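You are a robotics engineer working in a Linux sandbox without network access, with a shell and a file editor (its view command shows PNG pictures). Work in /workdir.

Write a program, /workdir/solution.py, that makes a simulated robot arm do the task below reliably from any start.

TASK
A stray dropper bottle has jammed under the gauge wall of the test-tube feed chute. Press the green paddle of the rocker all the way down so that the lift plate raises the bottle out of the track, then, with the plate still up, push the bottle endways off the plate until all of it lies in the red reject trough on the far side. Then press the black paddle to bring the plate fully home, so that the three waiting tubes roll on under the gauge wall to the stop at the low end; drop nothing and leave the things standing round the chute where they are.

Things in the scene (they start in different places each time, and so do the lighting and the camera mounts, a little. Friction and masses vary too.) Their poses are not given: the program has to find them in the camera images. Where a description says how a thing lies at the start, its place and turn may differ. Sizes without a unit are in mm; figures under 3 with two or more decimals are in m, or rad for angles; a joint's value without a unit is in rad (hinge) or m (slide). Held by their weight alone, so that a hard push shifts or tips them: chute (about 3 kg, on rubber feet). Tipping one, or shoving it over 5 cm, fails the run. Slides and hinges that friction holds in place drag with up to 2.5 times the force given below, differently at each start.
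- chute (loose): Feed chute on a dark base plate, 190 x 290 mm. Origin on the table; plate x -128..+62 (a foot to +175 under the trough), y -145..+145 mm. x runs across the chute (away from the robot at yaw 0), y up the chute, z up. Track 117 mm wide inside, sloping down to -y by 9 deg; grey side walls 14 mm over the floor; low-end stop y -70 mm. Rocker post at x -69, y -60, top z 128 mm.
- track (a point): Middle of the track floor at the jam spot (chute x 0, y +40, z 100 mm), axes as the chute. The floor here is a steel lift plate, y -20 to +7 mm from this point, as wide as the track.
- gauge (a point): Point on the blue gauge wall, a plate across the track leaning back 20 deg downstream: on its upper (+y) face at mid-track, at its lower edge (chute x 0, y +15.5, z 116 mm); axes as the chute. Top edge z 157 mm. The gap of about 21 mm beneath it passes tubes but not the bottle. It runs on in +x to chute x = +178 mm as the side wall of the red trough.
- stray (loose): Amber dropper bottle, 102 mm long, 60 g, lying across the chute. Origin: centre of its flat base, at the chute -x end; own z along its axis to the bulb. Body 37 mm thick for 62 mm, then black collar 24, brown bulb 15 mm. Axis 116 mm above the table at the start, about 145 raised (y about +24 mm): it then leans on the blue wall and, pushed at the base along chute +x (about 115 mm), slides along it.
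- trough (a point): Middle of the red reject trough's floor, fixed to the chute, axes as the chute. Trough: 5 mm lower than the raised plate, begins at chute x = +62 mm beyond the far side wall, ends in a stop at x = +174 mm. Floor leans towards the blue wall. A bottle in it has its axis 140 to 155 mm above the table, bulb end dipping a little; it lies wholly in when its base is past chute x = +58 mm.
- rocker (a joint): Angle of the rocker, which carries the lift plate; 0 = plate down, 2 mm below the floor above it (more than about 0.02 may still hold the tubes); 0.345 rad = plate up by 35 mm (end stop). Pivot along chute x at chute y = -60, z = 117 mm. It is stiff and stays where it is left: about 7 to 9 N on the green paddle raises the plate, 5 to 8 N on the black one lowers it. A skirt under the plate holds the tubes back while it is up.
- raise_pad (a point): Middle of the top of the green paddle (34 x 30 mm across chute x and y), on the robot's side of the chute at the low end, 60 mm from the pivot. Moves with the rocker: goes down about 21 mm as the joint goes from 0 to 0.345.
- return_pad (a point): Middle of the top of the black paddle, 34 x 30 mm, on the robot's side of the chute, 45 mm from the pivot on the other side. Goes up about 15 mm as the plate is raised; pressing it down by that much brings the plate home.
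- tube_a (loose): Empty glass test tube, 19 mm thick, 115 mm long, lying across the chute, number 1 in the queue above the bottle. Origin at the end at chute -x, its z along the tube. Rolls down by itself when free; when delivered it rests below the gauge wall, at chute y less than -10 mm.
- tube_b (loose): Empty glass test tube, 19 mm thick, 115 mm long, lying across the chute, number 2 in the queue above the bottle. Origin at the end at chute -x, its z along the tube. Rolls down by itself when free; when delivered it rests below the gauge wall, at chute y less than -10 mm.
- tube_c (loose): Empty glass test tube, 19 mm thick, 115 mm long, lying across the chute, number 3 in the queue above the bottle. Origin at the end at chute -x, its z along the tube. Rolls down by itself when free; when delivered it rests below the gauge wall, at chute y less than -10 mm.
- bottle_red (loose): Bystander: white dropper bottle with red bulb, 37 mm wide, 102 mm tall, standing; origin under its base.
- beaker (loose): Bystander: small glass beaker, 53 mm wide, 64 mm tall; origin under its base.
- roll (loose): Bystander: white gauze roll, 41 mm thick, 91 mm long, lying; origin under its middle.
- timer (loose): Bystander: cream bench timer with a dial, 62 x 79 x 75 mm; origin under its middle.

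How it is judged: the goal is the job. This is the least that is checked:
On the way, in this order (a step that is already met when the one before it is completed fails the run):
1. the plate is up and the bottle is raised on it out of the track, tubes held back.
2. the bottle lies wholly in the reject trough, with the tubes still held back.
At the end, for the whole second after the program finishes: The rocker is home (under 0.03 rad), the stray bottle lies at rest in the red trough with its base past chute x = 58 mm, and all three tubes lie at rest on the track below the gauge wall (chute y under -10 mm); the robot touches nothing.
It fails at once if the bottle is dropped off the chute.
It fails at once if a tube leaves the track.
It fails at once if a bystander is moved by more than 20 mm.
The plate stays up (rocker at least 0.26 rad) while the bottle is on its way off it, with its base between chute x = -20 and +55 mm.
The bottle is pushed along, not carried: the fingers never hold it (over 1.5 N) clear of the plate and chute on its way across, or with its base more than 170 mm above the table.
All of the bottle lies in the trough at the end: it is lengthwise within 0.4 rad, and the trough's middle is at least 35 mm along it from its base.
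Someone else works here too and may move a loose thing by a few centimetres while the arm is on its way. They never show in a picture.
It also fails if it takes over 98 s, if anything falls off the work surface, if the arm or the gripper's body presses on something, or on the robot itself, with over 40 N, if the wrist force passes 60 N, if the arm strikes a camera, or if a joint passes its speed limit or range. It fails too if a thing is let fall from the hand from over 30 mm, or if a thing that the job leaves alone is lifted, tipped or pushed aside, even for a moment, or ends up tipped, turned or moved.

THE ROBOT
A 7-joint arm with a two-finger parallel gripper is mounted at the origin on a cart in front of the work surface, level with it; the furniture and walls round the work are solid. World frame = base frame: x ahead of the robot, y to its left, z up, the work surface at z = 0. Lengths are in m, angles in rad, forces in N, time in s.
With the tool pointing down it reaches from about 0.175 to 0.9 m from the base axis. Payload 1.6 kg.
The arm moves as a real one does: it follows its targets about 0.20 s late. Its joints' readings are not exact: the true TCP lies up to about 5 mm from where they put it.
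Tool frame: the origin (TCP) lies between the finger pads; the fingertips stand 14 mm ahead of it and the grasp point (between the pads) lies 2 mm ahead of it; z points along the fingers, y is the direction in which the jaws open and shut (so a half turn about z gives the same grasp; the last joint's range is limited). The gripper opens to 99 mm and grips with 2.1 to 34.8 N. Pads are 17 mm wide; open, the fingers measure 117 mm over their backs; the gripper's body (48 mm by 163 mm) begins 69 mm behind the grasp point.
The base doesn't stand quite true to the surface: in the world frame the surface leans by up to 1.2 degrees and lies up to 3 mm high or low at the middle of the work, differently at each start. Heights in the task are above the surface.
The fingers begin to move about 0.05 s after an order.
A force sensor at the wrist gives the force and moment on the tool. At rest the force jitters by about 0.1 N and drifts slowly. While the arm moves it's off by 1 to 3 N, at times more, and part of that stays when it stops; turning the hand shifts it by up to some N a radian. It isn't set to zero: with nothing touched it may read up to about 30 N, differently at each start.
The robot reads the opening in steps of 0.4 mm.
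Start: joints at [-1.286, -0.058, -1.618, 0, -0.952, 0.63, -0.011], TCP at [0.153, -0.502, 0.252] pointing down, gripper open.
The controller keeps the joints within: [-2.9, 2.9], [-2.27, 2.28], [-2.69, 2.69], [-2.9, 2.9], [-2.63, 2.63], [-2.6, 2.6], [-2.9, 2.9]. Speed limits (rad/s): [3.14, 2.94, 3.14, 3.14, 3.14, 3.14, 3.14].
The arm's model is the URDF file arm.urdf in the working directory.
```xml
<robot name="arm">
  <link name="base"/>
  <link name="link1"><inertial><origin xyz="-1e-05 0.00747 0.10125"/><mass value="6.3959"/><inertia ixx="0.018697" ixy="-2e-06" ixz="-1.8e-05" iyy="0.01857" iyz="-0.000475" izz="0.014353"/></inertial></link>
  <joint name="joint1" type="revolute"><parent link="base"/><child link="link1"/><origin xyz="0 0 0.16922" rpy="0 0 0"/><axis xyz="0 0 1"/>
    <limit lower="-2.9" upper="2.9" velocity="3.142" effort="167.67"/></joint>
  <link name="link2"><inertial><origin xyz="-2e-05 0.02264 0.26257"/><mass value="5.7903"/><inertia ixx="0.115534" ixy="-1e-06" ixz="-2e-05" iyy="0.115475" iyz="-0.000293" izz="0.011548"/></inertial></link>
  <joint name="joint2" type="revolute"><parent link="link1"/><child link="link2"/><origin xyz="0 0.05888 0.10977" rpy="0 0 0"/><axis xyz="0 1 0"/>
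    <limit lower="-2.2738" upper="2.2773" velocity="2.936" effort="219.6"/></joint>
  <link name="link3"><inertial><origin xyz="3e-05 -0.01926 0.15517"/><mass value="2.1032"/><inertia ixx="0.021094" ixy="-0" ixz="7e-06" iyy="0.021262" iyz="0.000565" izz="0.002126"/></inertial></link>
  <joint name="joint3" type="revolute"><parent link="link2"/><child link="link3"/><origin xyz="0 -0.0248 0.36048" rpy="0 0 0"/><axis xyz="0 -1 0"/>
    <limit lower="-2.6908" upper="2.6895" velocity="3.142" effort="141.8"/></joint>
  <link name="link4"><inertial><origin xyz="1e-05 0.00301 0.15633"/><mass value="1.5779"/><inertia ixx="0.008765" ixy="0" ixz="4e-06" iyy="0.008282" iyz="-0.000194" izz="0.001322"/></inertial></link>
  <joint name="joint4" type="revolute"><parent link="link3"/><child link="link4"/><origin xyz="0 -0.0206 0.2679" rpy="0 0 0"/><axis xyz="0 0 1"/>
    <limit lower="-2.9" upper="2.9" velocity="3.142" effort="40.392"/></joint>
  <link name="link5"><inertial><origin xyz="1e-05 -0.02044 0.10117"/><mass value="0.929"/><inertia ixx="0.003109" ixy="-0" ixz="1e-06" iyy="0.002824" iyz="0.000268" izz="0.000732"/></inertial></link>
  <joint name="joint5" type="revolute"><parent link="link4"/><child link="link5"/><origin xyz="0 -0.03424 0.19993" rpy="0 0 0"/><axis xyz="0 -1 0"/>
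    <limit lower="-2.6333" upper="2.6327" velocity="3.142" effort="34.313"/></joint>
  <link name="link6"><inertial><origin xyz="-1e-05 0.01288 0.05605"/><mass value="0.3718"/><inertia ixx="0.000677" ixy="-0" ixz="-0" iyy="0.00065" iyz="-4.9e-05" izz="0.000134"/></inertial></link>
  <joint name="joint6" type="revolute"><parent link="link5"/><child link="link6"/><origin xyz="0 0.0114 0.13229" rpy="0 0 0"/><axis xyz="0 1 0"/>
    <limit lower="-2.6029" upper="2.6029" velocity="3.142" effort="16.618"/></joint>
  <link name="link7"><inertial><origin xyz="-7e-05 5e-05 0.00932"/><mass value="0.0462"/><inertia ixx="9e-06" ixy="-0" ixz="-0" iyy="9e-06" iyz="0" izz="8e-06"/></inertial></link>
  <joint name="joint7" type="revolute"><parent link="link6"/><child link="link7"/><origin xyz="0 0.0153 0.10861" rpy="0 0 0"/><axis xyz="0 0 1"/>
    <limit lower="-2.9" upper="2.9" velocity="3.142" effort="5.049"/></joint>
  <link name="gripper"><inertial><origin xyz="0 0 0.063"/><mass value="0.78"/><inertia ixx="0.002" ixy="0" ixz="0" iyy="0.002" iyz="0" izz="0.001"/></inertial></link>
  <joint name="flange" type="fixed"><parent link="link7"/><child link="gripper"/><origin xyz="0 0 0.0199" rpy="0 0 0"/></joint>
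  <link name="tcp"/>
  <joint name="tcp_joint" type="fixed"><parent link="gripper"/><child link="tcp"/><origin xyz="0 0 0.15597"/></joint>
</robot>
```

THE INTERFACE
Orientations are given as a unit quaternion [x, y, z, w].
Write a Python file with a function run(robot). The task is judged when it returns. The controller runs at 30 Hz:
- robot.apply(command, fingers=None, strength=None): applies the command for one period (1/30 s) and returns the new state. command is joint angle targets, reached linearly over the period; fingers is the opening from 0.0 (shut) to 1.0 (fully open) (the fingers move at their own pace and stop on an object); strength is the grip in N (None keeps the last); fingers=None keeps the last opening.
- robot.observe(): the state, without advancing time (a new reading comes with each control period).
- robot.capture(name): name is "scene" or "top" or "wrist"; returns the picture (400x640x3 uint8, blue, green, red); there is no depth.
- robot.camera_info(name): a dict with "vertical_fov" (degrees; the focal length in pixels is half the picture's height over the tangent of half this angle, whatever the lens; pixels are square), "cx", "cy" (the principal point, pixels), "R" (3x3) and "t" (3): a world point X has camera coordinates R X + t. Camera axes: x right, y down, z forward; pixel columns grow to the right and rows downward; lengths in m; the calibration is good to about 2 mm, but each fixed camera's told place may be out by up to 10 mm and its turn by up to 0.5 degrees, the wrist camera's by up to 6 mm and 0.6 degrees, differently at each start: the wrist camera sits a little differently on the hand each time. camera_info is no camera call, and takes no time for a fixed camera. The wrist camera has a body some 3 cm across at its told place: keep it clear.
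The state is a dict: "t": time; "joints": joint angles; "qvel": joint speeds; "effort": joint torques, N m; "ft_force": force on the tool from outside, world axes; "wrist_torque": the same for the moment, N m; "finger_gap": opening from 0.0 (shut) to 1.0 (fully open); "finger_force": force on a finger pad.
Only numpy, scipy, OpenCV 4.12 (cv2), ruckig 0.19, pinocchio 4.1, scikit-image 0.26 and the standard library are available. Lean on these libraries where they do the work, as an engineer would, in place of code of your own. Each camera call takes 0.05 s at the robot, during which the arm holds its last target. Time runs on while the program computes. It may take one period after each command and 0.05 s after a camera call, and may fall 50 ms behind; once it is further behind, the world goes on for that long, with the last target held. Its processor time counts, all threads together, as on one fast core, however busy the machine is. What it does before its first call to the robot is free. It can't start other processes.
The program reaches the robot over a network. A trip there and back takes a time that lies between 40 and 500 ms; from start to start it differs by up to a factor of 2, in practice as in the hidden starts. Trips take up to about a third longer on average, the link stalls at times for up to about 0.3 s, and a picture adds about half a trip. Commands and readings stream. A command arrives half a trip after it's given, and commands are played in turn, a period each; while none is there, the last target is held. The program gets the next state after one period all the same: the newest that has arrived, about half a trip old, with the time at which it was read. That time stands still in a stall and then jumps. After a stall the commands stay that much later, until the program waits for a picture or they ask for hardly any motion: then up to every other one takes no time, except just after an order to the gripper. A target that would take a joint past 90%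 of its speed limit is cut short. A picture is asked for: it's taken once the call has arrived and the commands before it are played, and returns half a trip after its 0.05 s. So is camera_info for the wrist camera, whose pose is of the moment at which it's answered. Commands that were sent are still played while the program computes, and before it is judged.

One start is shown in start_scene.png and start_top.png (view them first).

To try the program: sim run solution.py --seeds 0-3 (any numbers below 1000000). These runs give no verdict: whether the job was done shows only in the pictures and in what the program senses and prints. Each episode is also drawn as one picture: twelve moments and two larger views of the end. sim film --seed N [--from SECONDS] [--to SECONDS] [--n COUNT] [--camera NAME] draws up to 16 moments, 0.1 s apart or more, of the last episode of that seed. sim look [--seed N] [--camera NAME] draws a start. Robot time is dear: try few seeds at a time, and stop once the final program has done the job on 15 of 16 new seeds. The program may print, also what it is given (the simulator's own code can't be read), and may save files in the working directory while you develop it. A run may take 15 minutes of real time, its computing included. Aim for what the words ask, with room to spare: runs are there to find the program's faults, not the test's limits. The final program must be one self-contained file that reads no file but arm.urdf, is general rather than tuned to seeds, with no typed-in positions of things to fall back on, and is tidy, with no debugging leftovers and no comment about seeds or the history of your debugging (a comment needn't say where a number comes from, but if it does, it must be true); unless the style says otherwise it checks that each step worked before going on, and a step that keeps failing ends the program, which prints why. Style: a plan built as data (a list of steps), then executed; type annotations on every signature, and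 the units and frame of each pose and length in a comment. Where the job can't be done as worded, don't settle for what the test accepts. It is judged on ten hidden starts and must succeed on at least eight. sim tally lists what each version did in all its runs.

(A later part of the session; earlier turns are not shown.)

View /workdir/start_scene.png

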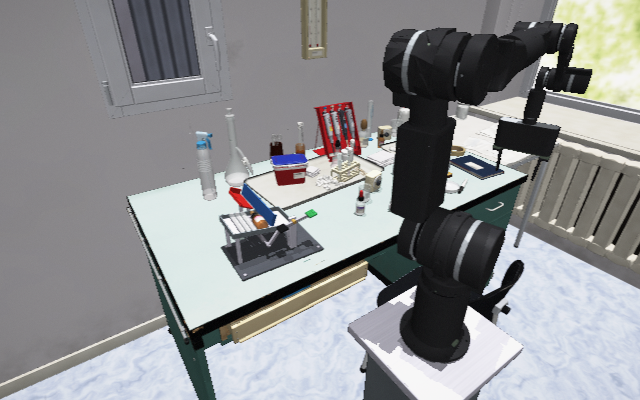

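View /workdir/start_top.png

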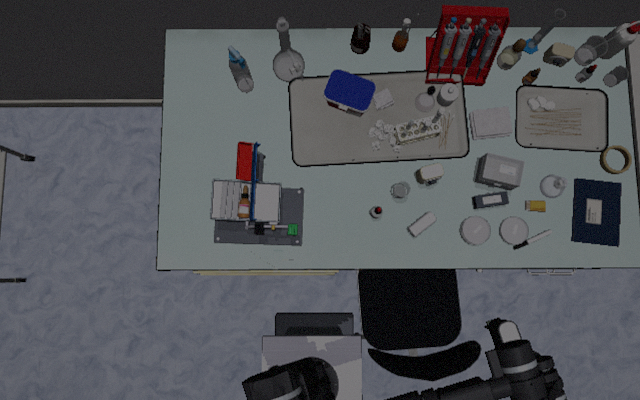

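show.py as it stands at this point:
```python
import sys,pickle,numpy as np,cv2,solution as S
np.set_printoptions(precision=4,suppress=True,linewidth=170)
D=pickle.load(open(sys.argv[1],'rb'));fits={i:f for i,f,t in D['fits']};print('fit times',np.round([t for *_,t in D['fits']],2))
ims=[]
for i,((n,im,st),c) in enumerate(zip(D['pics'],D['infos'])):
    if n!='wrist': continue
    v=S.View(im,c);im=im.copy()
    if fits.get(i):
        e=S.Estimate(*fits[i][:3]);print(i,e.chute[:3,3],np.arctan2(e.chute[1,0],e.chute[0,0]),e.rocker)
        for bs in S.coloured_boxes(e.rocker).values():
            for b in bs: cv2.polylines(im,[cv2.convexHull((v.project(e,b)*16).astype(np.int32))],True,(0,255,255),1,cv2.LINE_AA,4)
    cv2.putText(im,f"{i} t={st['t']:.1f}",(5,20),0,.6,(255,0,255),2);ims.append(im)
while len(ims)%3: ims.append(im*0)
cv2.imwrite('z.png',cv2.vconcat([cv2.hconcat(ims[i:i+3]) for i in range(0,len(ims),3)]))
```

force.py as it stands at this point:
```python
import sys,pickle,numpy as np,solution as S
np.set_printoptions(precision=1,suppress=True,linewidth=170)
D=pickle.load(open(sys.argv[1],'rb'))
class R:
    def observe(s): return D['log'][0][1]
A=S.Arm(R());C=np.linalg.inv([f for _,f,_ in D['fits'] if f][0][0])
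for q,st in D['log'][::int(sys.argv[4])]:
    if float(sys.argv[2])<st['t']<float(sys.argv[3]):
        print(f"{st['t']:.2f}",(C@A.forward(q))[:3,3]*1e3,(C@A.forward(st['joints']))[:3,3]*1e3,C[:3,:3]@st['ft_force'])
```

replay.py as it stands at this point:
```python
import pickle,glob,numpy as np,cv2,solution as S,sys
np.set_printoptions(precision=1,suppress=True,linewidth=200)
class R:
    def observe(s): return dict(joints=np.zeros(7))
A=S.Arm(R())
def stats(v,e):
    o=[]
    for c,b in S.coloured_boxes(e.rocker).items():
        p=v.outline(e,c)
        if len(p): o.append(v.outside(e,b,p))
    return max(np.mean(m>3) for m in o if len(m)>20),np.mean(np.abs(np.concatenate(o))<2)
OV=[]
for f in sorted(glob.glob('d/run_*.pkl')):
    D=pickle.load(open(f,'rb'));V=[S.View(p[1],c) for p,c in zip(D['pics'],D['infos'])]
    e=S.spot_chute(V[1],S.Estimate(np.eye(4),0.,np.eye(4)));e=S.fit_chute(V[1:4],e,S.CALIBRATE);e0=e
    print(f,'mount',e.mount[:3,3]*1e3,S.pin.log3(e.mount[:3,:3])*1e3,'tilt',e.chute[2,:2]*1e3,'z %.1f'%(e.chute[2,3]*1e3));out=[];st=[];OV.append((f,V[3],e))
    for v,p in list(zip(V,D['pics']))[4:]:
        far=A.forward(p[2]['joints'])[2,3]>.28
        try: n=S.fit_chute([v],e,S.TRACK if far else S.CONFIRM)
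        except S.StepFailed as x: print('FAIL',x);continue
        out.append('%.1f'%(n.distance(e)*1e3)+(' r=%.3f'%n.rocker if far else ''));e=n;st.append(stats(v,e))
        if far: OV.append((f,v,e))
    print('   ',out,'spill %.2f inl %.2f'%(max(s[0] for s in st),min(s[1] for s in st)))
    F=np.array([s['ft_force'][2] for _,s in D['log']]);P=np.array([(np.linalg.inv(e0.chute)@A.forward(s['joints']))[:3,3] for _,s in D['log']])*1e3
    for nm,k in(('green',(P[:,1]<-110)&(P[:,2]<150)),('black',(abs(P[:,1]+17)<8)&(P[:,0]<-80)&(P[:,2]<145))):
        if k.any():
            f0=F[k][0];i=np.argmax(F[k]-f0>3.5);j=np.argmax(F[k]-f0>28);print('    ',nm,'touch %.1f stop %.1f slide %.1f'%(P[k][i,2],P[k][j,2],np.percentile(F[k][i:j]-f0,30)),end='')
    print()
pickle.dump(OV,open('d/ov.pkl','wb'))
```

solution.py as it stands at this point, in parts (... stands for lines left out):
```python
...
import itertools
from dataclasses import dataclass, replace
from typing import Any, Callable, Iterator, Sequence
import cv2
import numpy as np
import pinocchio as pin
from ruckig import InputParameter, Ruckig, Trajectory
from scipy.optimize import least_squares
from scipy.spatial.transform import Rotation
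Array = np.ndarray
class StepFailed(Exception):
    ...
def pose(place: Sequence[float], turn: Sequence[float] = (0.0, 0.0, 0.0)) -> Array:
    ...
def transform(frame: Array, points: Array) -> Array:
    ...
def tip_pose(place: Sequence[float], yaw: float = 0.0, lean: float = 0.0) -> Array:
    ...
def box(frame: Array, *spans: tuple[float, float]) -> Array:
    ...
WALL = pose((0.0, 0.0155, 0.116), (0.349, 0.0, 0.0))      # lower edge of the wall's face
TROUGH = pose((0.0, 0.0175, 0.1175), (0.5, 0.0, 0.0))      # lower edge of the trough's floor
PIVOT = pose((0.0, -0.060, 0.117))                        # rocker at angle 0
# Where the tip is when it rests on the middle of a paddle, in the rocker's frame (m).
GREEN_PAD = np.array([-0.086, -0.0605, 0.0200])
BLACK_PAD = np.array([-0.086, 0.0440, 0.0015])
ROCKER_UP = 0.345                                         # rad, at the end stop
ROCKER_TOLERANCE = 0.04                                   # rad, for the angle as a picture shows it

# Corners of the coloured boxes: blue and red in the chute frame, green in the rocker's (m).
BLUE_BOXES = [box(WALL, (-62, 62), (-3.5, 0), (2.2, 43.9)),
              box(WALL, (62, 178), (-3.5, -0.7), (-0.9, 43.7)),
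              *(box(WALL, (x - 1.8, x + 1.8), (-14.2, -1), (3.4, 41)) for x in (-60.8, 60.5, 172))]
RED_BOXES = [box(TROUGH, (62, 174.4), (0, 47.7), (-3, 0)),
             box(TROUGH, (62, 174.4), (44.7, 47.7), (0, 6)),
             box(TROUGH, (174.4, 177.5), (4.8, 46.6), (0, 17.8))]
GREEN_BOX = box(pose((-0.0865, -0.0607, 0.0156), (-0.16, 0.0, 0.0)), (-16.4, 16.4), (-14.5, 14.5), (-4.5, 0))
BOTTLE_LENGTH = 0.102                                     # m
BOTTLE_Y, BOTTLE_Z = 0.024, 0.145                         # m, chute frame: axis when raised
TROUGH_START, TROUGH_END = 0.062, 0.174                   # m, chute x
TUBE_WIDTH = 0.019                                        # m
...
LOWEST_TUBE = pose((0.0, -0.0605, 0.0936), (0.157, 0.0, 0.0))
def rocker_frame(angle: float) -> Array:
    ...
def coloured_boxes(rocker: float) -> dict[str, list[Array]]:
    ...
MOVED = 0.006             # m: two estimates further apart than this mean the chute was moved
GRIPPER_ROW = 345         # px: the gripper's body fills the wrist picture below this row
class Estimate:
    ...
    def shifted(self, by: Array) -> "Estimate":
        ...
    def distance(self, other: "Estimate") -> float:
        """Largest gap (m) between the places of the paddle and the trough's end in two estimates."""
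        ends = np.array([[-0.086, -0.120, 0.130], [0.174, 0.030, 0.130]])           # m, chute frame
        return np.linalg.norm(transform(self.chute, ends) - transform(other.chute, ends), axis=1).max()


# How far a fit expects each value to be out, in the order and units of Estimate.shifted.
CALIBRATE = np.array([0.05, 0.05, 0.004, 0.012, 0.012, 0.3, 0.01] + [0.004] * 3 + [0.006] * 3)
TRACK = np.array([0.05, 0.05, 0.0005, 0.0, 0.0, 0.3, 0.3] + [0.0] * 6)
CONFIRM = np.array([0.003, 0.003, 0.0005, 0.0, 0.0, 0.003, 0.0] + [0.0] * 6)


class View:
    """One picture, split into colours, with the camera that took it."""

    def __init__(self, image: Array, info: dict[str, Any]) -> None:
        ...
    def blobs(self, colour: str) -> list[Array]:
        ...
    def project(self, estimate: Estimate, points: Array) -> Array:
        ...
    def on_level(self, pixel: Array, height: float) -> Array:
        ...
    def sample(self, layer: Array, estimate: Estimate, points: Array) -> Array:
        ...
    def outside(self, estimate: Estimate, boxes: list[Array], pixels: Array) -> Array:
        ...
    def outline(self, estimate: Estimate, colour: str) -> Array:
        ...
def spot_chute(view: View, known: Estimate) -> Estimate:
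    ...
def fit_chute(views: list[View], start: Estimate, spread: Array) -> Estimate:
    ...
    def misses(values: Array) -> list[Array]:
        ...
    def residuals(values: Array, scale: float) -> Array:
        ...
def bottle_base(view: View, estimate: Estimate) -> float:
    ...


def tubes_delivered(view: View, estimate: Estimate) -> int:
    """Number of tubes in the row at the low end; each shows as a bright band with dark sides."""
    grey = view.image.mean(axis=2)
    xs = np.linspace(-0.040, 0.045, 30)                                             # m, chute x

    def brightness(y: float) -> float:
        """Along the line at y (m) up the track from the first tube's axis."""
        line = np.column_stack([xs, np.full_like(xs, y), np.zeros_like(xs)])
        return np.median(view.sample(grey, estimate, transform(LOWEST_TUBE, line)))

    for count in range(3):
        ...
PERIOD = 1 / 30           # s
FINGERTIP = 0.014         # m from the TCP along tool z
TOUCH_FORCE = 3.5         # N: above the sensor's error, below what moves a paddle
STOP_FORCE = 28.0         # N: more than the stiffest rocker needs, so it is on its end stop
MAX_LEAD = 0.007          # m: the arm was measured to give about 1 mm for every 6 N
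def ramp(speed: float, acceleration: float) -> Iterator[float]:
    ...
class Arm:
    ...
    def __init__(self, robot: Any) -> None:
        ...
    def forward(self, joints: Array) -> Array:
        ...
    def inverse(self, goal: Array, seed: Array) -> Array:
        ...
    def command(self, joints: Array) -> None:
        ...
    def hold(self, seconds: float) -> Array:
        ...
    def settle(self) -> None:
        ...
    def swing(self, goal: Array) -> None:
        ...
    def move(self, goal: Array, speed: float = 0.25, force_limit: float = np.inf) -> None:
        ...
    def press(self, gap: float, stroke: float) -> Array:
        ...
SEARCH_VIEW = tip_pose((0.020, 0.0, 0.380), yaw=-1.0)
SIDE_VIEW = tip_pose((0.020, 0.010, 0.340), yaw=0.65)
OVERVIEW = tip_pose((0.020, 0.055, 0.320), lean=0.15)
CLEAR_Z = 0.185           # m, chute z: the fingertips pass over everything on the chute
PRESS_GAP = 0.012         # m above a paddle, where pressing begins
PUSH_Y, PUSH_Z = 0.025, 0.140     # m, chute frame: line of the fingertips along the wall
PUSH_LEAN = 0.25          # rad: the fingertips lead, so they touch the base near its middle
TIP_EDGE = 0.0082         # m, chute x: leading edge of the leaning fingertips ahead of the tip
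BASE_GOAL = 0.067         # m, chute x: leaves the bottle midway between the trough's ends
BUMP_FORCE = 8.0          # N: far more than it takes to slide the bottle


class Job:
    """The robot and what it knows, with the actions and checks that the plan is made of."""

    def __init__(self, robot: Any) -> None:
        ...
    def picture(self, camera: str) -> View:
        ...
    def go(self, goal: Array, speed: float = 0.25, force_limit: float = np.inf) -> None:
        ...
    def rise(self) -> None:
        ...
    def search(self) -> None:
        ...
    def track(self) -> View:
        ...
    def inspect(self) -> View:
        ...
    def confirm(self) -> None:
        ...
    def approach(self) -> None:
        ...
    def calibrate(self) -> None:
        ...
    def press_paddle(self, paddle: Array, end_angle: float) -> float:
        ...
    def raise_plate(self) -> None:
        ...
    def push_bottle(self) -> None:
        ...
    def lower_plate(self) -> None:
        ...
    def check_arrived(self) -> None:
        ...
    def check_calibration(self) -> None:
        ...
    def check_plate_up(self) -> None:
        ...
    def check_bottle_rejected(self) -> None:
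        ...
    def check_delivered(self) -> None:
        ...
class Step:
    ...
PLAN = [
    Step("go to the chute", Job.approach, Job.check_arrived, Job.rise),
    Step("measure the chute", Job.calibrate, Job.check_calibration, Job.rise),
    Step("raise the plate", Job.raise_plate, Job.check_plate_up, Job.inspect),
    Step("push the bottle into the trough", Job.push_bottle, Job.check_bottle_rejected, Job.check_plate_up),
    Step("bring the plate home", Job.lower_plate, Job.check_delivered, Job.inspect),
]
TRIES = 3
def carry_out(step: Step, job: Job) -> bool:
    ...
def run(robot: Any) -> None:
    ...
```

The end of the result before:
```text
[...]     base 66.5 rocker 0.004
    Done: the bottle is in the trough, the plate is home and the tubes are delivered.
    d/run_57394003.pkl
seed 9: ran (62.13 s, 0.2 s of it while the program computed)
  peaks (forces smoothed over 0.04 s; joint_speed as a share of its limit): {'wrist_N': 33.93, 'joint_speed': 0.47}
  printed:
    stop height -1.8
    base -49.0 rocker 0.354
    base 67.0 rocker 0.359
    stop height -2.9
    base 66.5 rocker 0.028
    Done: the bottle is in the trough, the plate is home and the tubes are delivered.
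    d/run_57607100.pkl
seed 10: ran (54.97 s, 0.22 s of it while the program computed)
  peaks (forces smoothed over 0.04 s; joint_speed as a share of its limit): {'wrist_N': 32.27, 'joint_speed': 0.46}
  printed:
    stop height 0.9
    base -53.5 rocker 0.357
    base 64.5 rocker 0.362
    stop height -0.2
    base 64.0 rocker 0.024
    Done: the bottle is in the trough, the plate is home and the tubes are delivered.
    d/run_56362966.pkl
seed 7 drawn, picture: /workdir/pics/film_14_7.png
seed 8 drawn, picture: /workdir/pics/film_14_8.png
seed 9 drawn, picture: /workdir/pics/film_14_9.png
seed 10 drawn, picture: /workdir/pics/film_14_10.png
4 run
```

```bash
cd /workdir; python3 - <<'E'
s=open('solution.py').read()
a=s.index('    def brightness');b=s.index('    return 3\n')
s=s[:a]+'''    def brightness(y: float) -> Array:
        """Along the line that lies y (m) up the track from the first tube's axis."""
        line = np.column_stack([xs, np.full_like(xs, y), np.zeros_like(xs)])
        return 1 + view.sample(grey, estimate, transform(LOWEST_TUBE, line))

    for count in range(3):
        axis = count * TUBE_WIDTH                                                   # m up the track
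        for side in (axis - TUBE_WIDTH / 2, axis + TUBE_WIDTH / 2):
            darkest = np.min([brightness(side + slack) for slack in np.linspace(-0.003, 0.003, 13)], axis=0)
            if np.median(darkest / brightness(axis)) > 0.95:
                return count
'''+s[b:]
open('solution.py','w').write(s)
E
cp d/old/run_5{4,57,6769,6923,81}* d/; sed -i "s/'z %.1f'%(e.chute\[2,3\]\*1e3)/'z %.1f r0 %.3f'%(e.chute[2,3]*1e3,e.rocker)/" replay.py; python3 replay.py; cat > tc.py <<'E'
import pickle,solution as S,numpy as np
for f,v,e in pickle.load(open('d/ov.pkl','rb')):
    g=v.image.mean(2);xs=np.linspace(-.04,.045,30);b=lambda y:1+v.sample(g,e,S.transform(S.LOWEST_TUBE,np.c_[xs,xs*0+y,xs*0]))
    r=[np.median(np.min([b(a+s+k) for k in np.linspace(-.003,.003,13)],0)/b(a)) for a in(0,.019,.038) for s in(-.0095,.0095)]
    print(f[-12:-4],'%.2f'%e.rocker,S.tubes_delivered(v,e),np.round(r,2))
E
python3 tc.py; python3 show.py d/run_56362966.pkl >/dev/null
```

View /workdir/z.png

```text
d/run_54353122.pkl mount [-4.2  4.2  0.6] [-3.7 -2.2  2.2] tilt [-6.9  1.2] z -0.6 r0 -0.001
    ['1.0', '1.1 r=0.356'] spill 0.00 inl 0.91
     green touch 135.8 stop 113.4 slide 11.1
d/run_55754517.pkl mount [ 1.5  3.5 -4.8] [-3.9 -2.2  0.8] tilt [-9.8  7.7] z 2.4 r0 -0.002
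    ['1.3', '1.2 r=0.350', '1.1', '0.4', '1.3 r=0.349', '1.1', '1.2 r=0.006'] spill 0.02 inl 0.80
     green touch 138.1 stop 115.1 slide 10.9     black touch 133.2 stop 117.9 slide 11.9
d/run_55839652.pkl mount [ 0.6  3.2 -2.1] [-1.2 -4.9  1. ] tilt [16.7  8.8] z -1.8 r0 -0.001
    ['1.7', '1.9 r=0.347', '1.2', '0.3', '1.4 r=0.347', '1.3', '1.3 r=0.001'] spill 0.00 inl 0.79
     green touch 136.1 stop 113.4 slide 7.5     black touch 131.4 stop 115.7 slide 7.2
d/run_55891545.pkl mount [-1.6  3.2 -1.7] [-4.2  0.2  0.7] tilt [ 6.8 19.2] z 3.2 r0 -0.001
    ['1.1', '1.0 r=0.345', '0.7', '0.3', '0.9 r=0.344', '0.5', '0.6 r=-0.008'] spill 0.00 inl 0.79
     green touch 136.6 stop 114.1 slide 9.0     black touch 132.3 stop 116.6 slide 6.8
d/run_56362966.pkl mount [-4.1  4.   1.4] [-4.9 -3.4  1. ] tilt [-1.8 12.7] z -0.3 r0 -0.001
    ['1.1', '0.9 r=0.357', '1.1', '0.5', '1.3 r=0.362', '1.3', '1.4 r=0.024'] spill 0.00 inl 0.80
     green touch 139.9 stop 117.1 slide 9.4     black touch 135.3 stop 119.9 slide 9.3
d/run_56769242.pkl mount [0.4 6.5 0. ] [-1.9  2.6  5.2] tilt [ 1.5 17.5] z -0.8 r0 -0.001
    ['1.3', '1.6 r=0.346', '1.3', '0.3', '1.4 r=0.347', '1.2', '1.0 r=0.001'] spill 0.00 inl 0.81
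     green touch 138.8 stop 116.0 slide 9.6     black touch 134.1 stop 118.6 slide 8.5
d/run_56923215.pkl mount [ 0.5 -1.2 -1.2] [0.7 1.6 3.6] tilt [ 0.6 18.2] z 1.1 r0 -0.000
    ['2.1', '2.3 r=0.355', '1.9', '0.3', '2.2 r=0.354', '1.8', '1.8 r=0.006'] spill 0.00 inl 0.80
     green touch 139.4 stop 116.1 slide 10.3     black touch 134.5 stop 119.4 slide 10.8
d/run_57394003.pkl mount [-2.4  4.2 -1.3] [-2.   2.4  7.8] tilt [-2.2  2.1] z -1.9 r0 -0.002
    ['1.5', '1.6 r=0.345', '1.2', '0.2', '1.2 r=0.348', '1.1', '1.1 r=0.004'] spill 0.00 inl 0.80
     green touch 137.3 stop 114.9 slide 13.9     black touch 133.1 stop 117.4 slide 14.4
d/run_57607100.pkl mount [ 1.8  2.3 -1.4] [1.8 1.9 3.4] tilt [-9.4 -1.4] z -2.9 r0 -0.002
    ['1.1', '1.0 r=0.354', '1.0', '0.4', '1.2 r=0.359', '1.2', '1.1 r=0.028'] spill 0.00 inl 0.70
     green touch 137.1 stop 114.6 slide 7.5     black touch 132.7 stop 117.1 slide 7.1
d/run_58118486.pkl mount [-0.5  0.1  2.8] [-3.4 -0.6 -2. ] tilt [-9.3  3.2] z 0.1 r0 -0.001
    ['1.2', '1.2 r=0.350', '1.4', '0.3', '1.3 r=0.350', '0.9', '1.0 r=0.006'] spill 0.00 inl 0.80
     green touch 138.5 stop 115.6 slide 13.8     black touch 133.6 stop 118.2 slide 15.0
54353122 -0.00 0 [0.3  1.   1.   1.02 0.99 0.97]
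54353122 0.36 0 [0.29 1.   1.01 1.02 0.99 0.94]
55754517 -0.00 0 [0.2  1.   0.99 0.99 0.99 0.89]
55754517 0.35 0 [0.2  1.   1.   1.   1.   0.99]
55754517 0.35 0 [0.2  1.   1.   1.   1.   0.99]
55754517 0.01 3 [0.27 0.67 0.67 0.78 0.78 0.74]
55839652 -0.00 1 [0.29 0.43 1.01 1.02 0.99 0.84]
55839652 0.35 0 [0.71 0.99 0.99 1.01 0.99 0.94]
55839652 0.35 0 [0.69 0.99 1.   1.01 0.99 0.94]
55839652 0.00 3 [0.3  0.46 0.46 0.45 0.46 0.36]
55891545 -0.00 0 [0.18 1.   0.98 1.   0.96 0.74]
55891545 0.35 0 [0.18 1.   0.97 1.   0.96 0.91]
55891545 0.34 0 [0.18 1.   0.98 1.01 0.96 0.91]
55891545 -0.01 3 [0.24 0.52 0.52 0.55 0.55 0.55]
56362966 -0.00 0 [0.19 0.99 0.99 1.   1.   0.87]
56362966 0.36 0 [0.19 0.99 0.99 1.   1.01 1.  ]
56362966 0.36 0 [0.19 1.   0.99 1.   1.01 1.  ]
56362966 0.02 3 [0.24 0.58 0.58 0.58 0.58 0.59]
56769242 -0.00 0 [0.38 0.98 1.   0.54 0.95 0.76]
56769242 0.35 0 [0.37 0.97 1.02 0.5  0.96 0.97]
56769242 0.35 0 [0.37 0.98 1.02 0.5  0.96 0.97]
56769242 0.00 3 [0.19 0.49 0.5  0.5  0.5  0.46]
56923215 -0.00 0 [0.13 1.02 1.   1.01 1.   0.93]
56923215 0.36 0 [0.13 1.01 1.   1.   1.   1.  ]
56923215 0.35 0 [0.13 1.01 1.   1.   1.   1.  ]
56923215 0.01 3 [0.2  0.6  0.6  0.6  0.6  0.66]
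57394003 -0.00 0 [0.19 1.   0.98 0.96 0.97 1.01]
57394003 0.35 0 [0.19 1.   0.98 0.96 0.98 1.01]
57394003 0.35 0 [0.19 1.   0.98 0.96 0.97 1.01]
57394003 0.00 3 [0.18 0.61 0.6  0.57 0.57 0.6 ]
57607100 -0.00 0 [0.29 1.01 1.01 1.   0.98 0.98]
57607100 0.35 0 [0.28 1.   1.01 1.01 0.98 0.94]
57607100 0.36 0 [0.28 1.01 1.01 1.01 0.98 0.96]
57607100 0.03 3 [0.33 0.64 0.64 0.67 0.67 0.71]
58118486 -0.00 0 [0.28 0.99 0.99 0.99 0.99 0.97]
58118486 0.35 0 [0.28 0.99 0.99 0.98 1.   0.98]
58118486 0.35 0 [0.28 1.   0.99 0.98 0.99 0.99]
58118486 0.01 3 [0.34 0.73 0.72 0.74 0.74 0.64]
```

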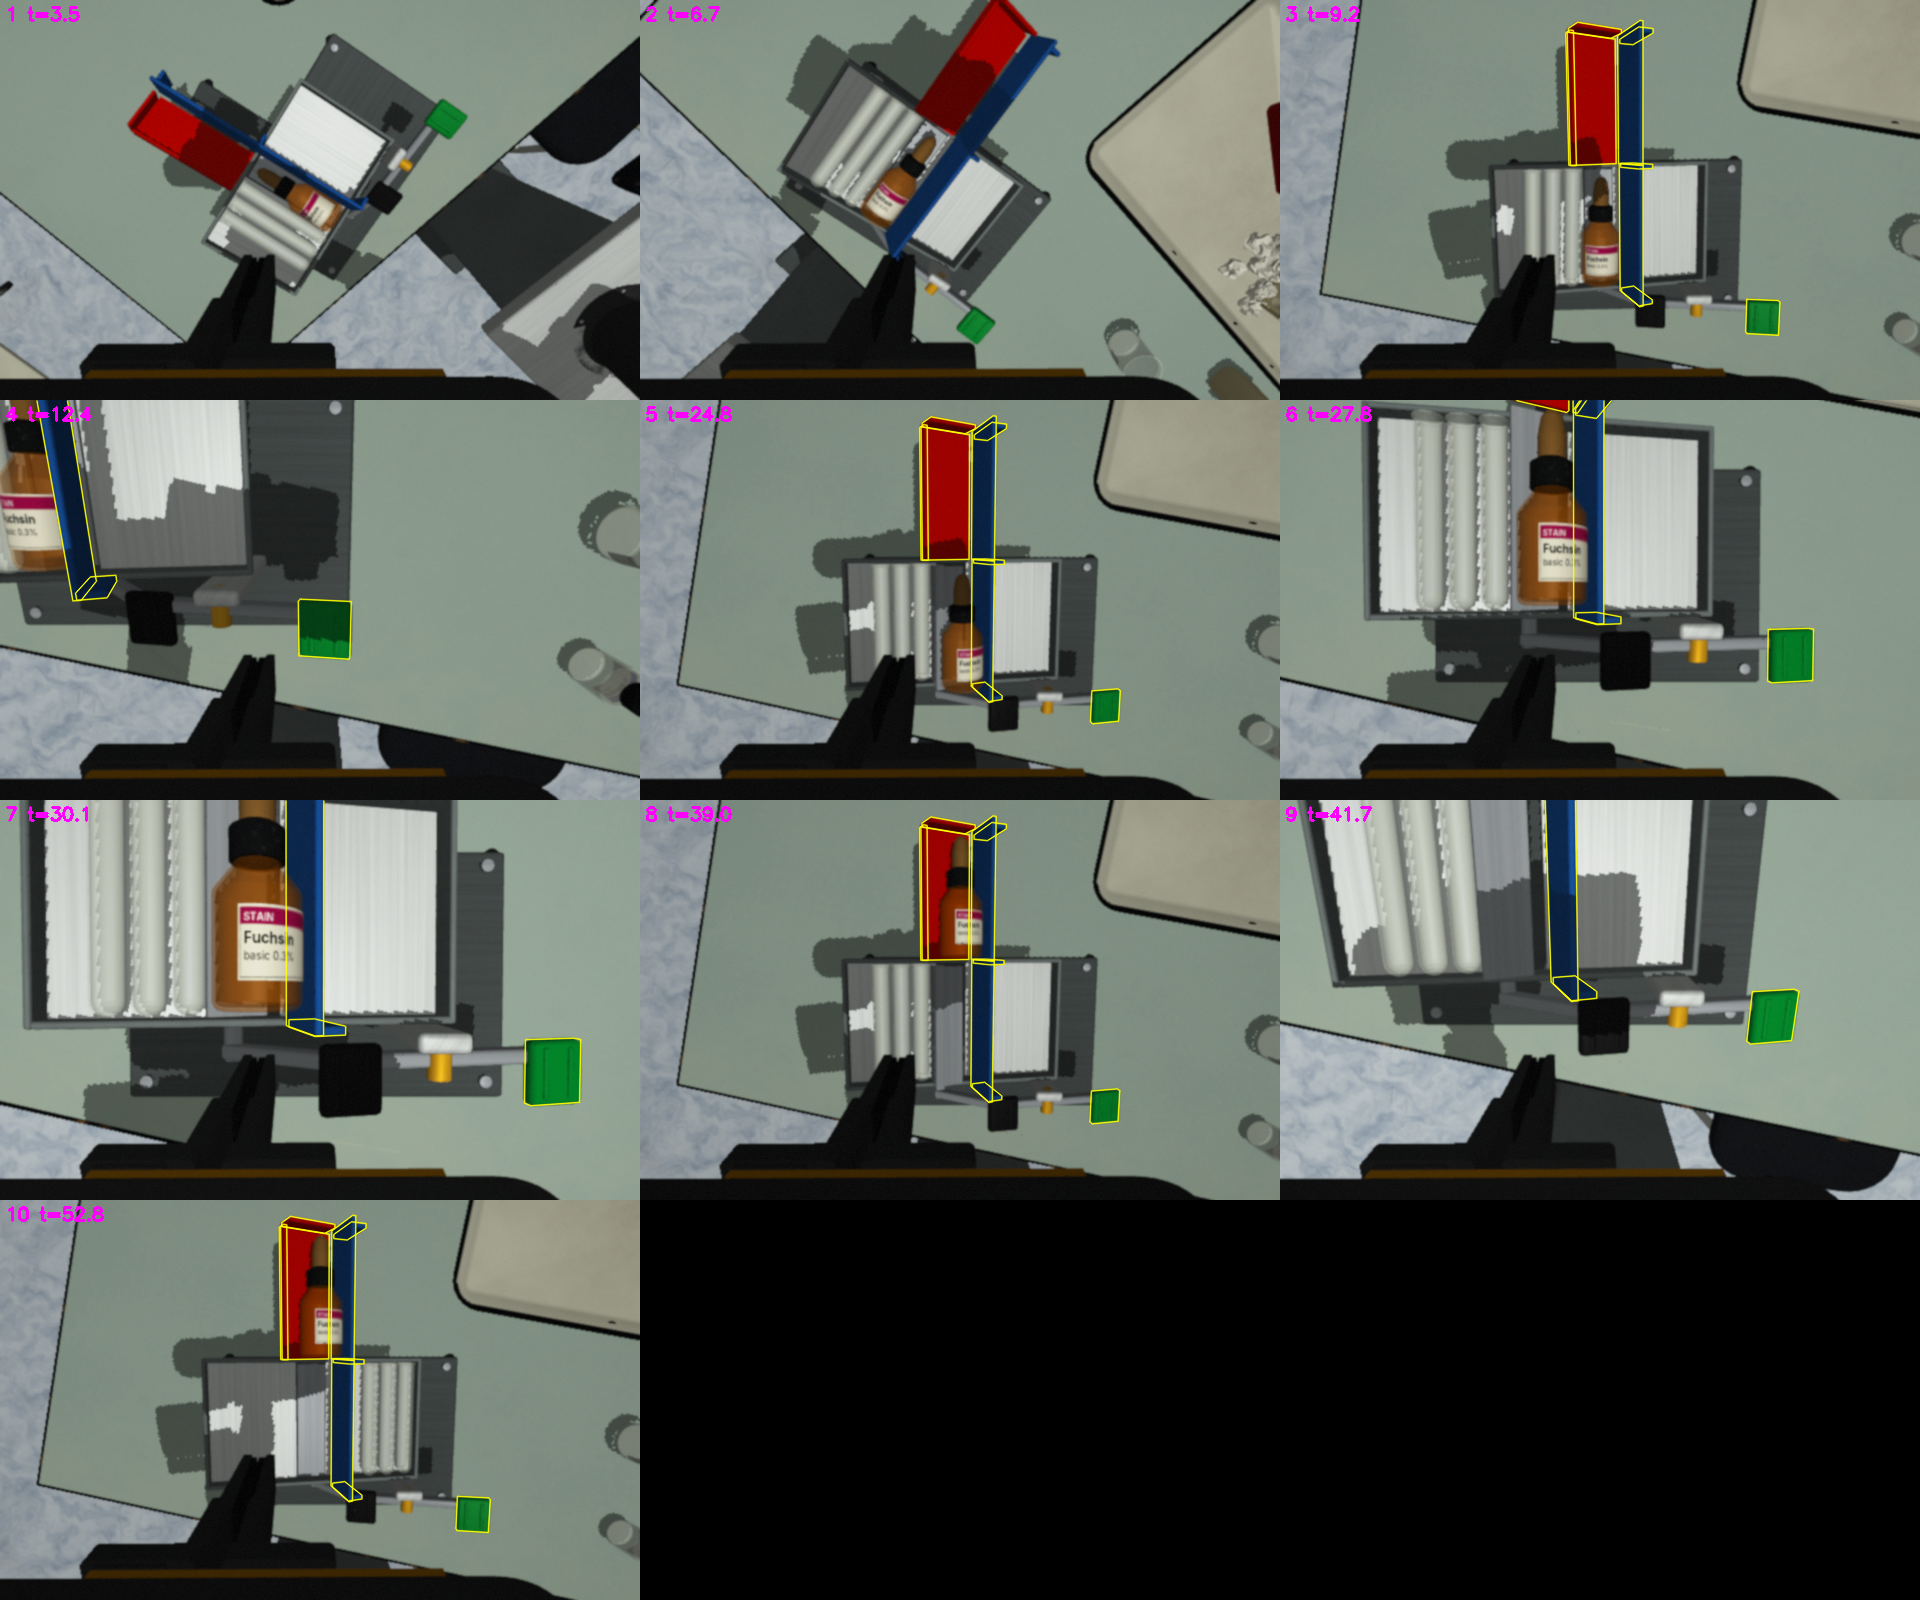

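```bash
cd /workdir; cat > home.py <<'E'
import pickle,solution as S,numpy as np,cv2
np.set_printoptions(precision=2,suppress=True)
OV=pickle.load(open('d/ov.pkl','rb'))
for f in sorted({o[0] for o in OV}):
    o=[x for x in OV if x[0]==f]
    if len(o)<4: continue
    (_,v0,e0),(_,v1,e1)=o[0],o[-1]
    # chute held at its first pose, only the rocker free
    sp=np.zeros(13);sp[6]=.3
    r=[S.fit_chute([v],e0,sp).rocker for v in(v0,v1)]
    sp=S.TRACK.copy();sp[2]=0
    r2=[S.fit_chute([v],e0,sp).rocker for _,v,_ in o]
    d=np.linalg.inv(e0.chute)@e1.chute
    # pivot cap: fixed to the chute, beside the paddle
    def cap(v):
        p=v.project(e0,np.array([[-.088,-.06,.117]]))[0];b=min(v.blobs('amber'),key=lambda b:np.linalg.norm(b.mean(0)-p));return b.mean(0)-p
    print(f[-12:-4],'tracked %.3f'%e1.rocker,'fixed chute',np.round(r,3)*1e3,'z fixed',np.round(r2,3)*1e3,'drift',d[:3,3]*1e3,'%.4f'%d[1,0],'cap',cap(v1)-cap(v0))
E
python3 home.py; python3 force.py d/run_57607100.pkl 52 60 4 | tail -32
```

```text
55754517 tracked 0.006 fixed chute [-5. -2.] z fixed [ -4. 344. 341.  -5.] drift [0.07 0.03 0.46] -0.0007 cap [ 0.05 -0.01]
55839652 tracked 0.001 fixed chute [-3. -3.] z fixed [ -1. 345. 345.  -1.] drift [-0.02  0.02  0.07] -0.0009 cap [-0.07 -0.15]
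55891545 tracked -0.008 fixed chute [-4. -5.] z fixed [ -6. 345. 344.  -8.] drift [ 0.19 -0.05 -0.1 ] -0.0007 cap [-0.08 -0.32]
56362966 tracked 0.024 fixed chute [0. 5.] z fixed [  0. 348. 345.  -2.] drift [0.12 0.07 1.16] -0.0006 cap [-0.02 -0.13]
56769242 tracked 0.001 fixed chute [-2. -4.] z fixed [ -2. 343. 342.  -7.] drift [0.01 0.15 0.3 ] -0.0007 cap [-0.37  0.15]
56923215 tracked 0.006 fixed chute [2. 3.] z fixed [  1. 350. 349.  -1.] drift [0.08 0.12 0.26] -0.0007 cap [-3.26  0.06]
57394003 tracked 0.004 fixed chute [-4. -4.] z fixed [ -3. 340. 342.  -5.] drift [-0.03  0.04  0.4 ] -0.0002 cap [-0.2   0.06]
57607100 tracked 0.028 fixed chute [-5. -5.] z fixed [ -1. 346. 346.   1.] drift [-0.38  0.05  1.12] -0.0013 cap [-0.13  0.34]
58118486 tracked 0.006 fixed chute [1. 2.] z fixed [ -1. 345. 344.  -2.] drift [ 0.1  -0.    0.25] -0.0007 cap [0.1  0.17]
55.38 [-86.1 -18.5 113.3] [-86.  -17.1 117.3] [-10.2   8.2  16.2]
55.48 [-86.1 -18.5 113.1] [-86.  -17.1 117.3] [-10.5   8.4  17.2]
55.66 [-86.1 -18.5 112.9] [-86.  -17.1 117.3] [-10.7   8.3  18.8]
55.76 [-86.1 -18.5 112.7] [-86.  -17.1 117.2] [-10.9   8.2  19.3]
55.88 [-86.1 -18.5 112.5] [-86.  -17.1 117.2] [-11.2   7.9  20.5]
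56.02 [-86.1 -18.5 112.3] [-86.  -17.1 117.2] [-11.3   8.1  21.6]
56.19 [-86.1 -18.5 112.1] [-86.  -17.1 117.1] [-11.8   8.3  23.1]
56.27 [-86.1 -18.5 111.9] [-86.  -17.1 117.1] [-12.2   8.3  23.8]
56.46 [-86.1 -18.5 113.6] [-86.  -17.1 117.1] [-12.6   8.4  25. ]
56.58 [-86.2 -18.5 123.7] [-86.  -17.1 117.1] [-12.6   8.2  26. ]
56.72 [-86.4 -18.6 143.1] [-86.  -17.1 117. ] [-13.2   7.9  27.2]
56.79 [-86.6 -18.6 165.1] [-86.  -17.1 117. ] [-13.1   8.2  27.6]
56.92 [-86.8 -18.6 180.2] [-86.  -17.1 117. ] [-13.3   8.3  27.7]
57.02 [-86.8 -18.6 185.5] [-86.  -17.1 117.3] [-10.7   8.   14.6]
57.23 [-86.7 -18.5 185.9] [-87.6 -18.7 129.9] [-4.3  3.6 -4.6]
57.34 [-83.4 -16.3 189.9] [-86.2 -18.7 147.7] [-6.2  3.  -4.5]
57.48 [-74.3 -10.1 201.4] [-85.3 -18.7 169.6] [-4.   2.4 -3.7]
57.58 [-59.1   0.2 220.4] [-85.4 -18.7 178.4] [-4.   3.  -4.8]
57.58 [-40.4  12.9 243.8] [-85.4 -18.7 178.4] [-4.   3.  -4.8]
57.84 [-21.5  25.8 267.6] [-87.1 -18.8 184.2] [-4.5  2.9 -4.2]
58.01 [ -3.2  38.2 290.5] [-85.1 -17.7 187.9] [-4.1  2.6 -4.1]
58.17 [ 10.5  47.5 307.6] [-81.  -14.5 193.8] [-4.2  2.5 -4.6]
58.28 [ 18.2  52.7 317.2] [-73.9  -9.4 202.5] [-5.2  3.2 -6.7]
58.45 [ 20.2  54.  319.8] [-54.4   3.3 226.3] [-2.1  1.5 -3.2]
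58.56 [ 20.2  54.1 319.8] [-39.6  13.3 244.7] [-5.5  3.6 -4.1]
58.65 [ 20.2  54.1 319.8] [-26.8  22.  260.7] [-5.4  0.9 -4.2]
58.85 [ 20.2  54.1 319.8] [ -0.4  39.9 293.5] [-2.7  2.  -3.6]
58.97 [ 20.2  54.1 319.8] [ 10.5  47.6 307.2] [-4.3  3.3 -3.9]
59.08 [ 20.2  54.1 319.8] [ 16.5  51.7 314.6] [-3.5  2.3 -2.7]
59.25 [ 20.2  54.1 319.8] [ 19.2  53.6 318.5] [-3.9  2.7 -4.4]
59.38 [ 20.2  54.1 319.8] [ 19.6  53.7 319.4] [-4.7  2.5 -4.1]
59.49 [ 20.2  54.1 319.8] [ 19.9  53.8 319.7] [-4.4  2.5 -4.2]
```

```bash
cd /workdir; python3 - <<'E'
s=open('solution.py').read()
def rep(a,b):
    global s
    assert a in s,a
    s=s.replace(a,b)
rep("[0.05, 0.05, 0.0005,","[0.05, 0.05, 0.0,");rep("[0.003, 0.003, 0.0005,","[0.003, 0.003, 0.0,")
rep("ROCKER_TOLERANCE = 0.04","ROCKER_TOLERANCE = 0.02");rep("> 0.95:","> 0.9:")
rep("BASE_GOAL = 0.067         # m, chute x: leaves the bottle midway between the trough's ends","BASE_GOAL = 0.068         # m, chute x: leaves the bottle clear of both ends of the trough")
open('solution.py','w').write(s)
E
python3 replay.py | grep -v touch | cut -c1-150; python3 - <<'E'
import pickle,glob,numpy as np,solution as S
for f in sorted(glob.glob('d/run_*.pkl')):
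    D=pickle.load(open(f,'rb'));v=S.View(D['pics'][0][1],D['infos'][0]);e=S.spot_chute(v,S.Estimate(np.eye(4),0.,np.eye(4)))
    d=np.linalg.inv(e.chute)@D['fits'][0][1][0]
    blue=S.cv2.dilate(v.masks['blue'].astype(np.uint8),np.ones((9,9),np.uint8))
    print(f,np.round(e.chute[:2,3],2),np.round(d[:2,3]*1e3),round(d[1,0],3),v.sample(blue,e,np.linspace((-0.06,0,.155),(.17,0,.155),24)).mean())
E
cat > dist.py <<'E'

_raise,_push=Job.raise_plate,Job.push_bottle
_done=set()
def _wrap(f,name,off):
    def g(job):
        if name not in _done:
            _done.add(name);job.known=replace(job.known,chute=job.known.chute@off);print('corrupt',name,job.arm.state['t'])
        f(job)
    return g
PLAN[2]=replace(PLAN[2],act=_wrap(_raise,'raise',pose((0.03,-0.025,0),(0,0,0.1))))
PLAN[3]=replace(PLAN[3],act=_wrap(_push,'push',pose((-0.01,0.02,0),(0,0,-0.05))))
E
cat solution.py dist.py rec.py > dev2.py; sim run dev2.py --seeds 11
```

```text
d/run_54353122.pkl mount [-4.2  4.2  0.6] [-3.7 -2.2  2.2] tilt [-6.9  1.2] z -0.6 r0 -0.001
    ['0.6', '0.9 r=0.348'] spill 0.00 inl 0.91
d/run_55754517.pkl mount [ 1.5  3.5 -4.8] [-3.9 -2.2  0.8] tilt [-9.8  7.7] z 2.4 r0 -0.002
    ['0.7', '0.8 r=0.344', '1.1', '0.2', '1.1 r=0.341', '0.9', '1.0 r=-0.003'] spill 0.02 inl 0.79
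d/run_55839652.pkl mount [ 0.6  3.2 -2.1] [-1.2 -4.9  1. ] tilt [16.7  8.8] z -1.8 r0 -0.001
    ['1.6', '1.8 r=0.345', '1.2', '0.3', '1.4 r=0.345', '1.3', '1.3 r=-0.000'] spill 0.00 inl 0.79
d/run_55891545.pkl mount [-1.6  3.2 -1.7] [-4.2  0.2  0.7] tilt [ 6.8 19.2] z 3.2 r0 -0.001
    ['1.1', '1.0 r=0.345', '0.7', '0.2', '0.9 r=0.345', '0.6', '0.6 r=-0.006'] spill 0.00 inl 0.79
d/run_56362966.pkl mount [-4.1  4.   1.4] [-4.9 -3.4  1. ] tilt [-1.8 12.7] z -0.3 r0 -0.001
    ['0.4', '0.5 r=0.348', '1.1', '0.4', '1.3 r=0.346', '1.4', '1.4 r=-0.001'] spill 0.00 inl 0.80
d/run_56769242.pkl mount [0.4 6.5 0. ] [-1.9  2.6  5.2] tilt [ 1.5 17.5] z -0.8 r0 -0.001
    ['1.3', '1.6 r=0.343', '1.3', '0.4', '1.4 r=0.343', '1.1', '0.9 r=-0.005'] spill 0.00 inl 0.81
d/run_56923215.pkl mount [ 0.5 -1.2 -1.2] [0.7 1.6 3.6] tilt [ 0.6 18.2] z 1.1 r0 -0.000
    ['1.9', '2.1 r=0.350', '1.9', '0.3', '2.2 r=0.350', '1.8', '1.7 r=0.000'] spill 0.00 inl 0.80
d/run_57394003.pkl mount [-2.4  4.2 -1.3] [-2.   2.4  7.8] tilt [-2.2  2.1] z -1.9 r0 -0.002
    ['1.2', '1.4 r=0.340', '1.1', '0.1', '1.0 r=0.342', '0.9', '0.9 r=-0.004'] spill 0.00 inl 0.80
d/run_57607100.pkl mount [ 1.8  2.3 -1.4] [1.8 1.9 3.4] tilt [-9.4 -1.4] z -2.9 r0 -0.002
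    ['0.3', '0.5 r=0.346', '1.0', '0.3', '1.3 r=0.346', '1.1', '0.9 r=0.002'] spill 0.01 inl 0.62
d/run_58118486.pkl mount [-0.5  0.1  2.8] [-3.4 -0.6 -2. ] tilt [-9.3  3.2] z 0.1 r0 -0.001
    ['0.8', '0.9 r=0.345', '1.3', '0.2', '1.3 r=0.346', '0.9', '0.9 r=-0.000'] spill 0.00 inl 0.79
d/run_54353122.pkl [0.56 0.18] [  1. -11.] 0.009 1.0
d/run_55754517.pkl [0.51 0.23] [-3.  8.] 0.002 1.0
d/run_55839652.pkl [0.58 0.07] [ 3. 14.] 0.008 1.0
d/run_55891545.pkl [0.55 0.17] [-4.  6.] 0.006 1.0
d/run_56362966.pkl [0.55 0.16] [-3.  0.] 0.006 1.0
d/run_56769242.pkl [0.55 0.19] [-12.   3.] 0.001 1.0
d/run_56923215.pkl [0.53 0.29] [-5.  8.] 0.007 1.0
d/run_57394003.pkl [0.53 0.19] [-1.  8.] 0.01 1.0
d/run_57607100.pkl [0.55 0.17] [-14.   2.] 0.009 1.0
d/run_58118486.pkl [0.55 0.18] [4. 1.] 0.017 1.0
seed 11: ran (84.31 s, 0.24 s of it while the program computed)
  peaks (forces smoothed over 0.04 s; joint_speed as a share of its limit): {'wrist_N': 34.97, 'joint_speed': 0.47}
  printed:
    corrupt raise 10.9083
    raise the plate, try 1: the chute's outline does not match: it may have been moved
    stop height -1.6
    base -54.5 rocker 0.340
    corrupt push 38.775
    push the bottle into the trough, try 1: the chute's outline does not match: it may have been moved
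    base -54.5 rocker 0.340
    base 66.5 rocker 0.340
    stop height -2.8
    base 66.5 rocker -0.007
    Done: the bottle is in the trough, the plate is home and the tubes are delivered.
    d/run_57297241.pkl
seed 11 drawn, picture: /workdir/pics/film_15_11.png
1 run
```

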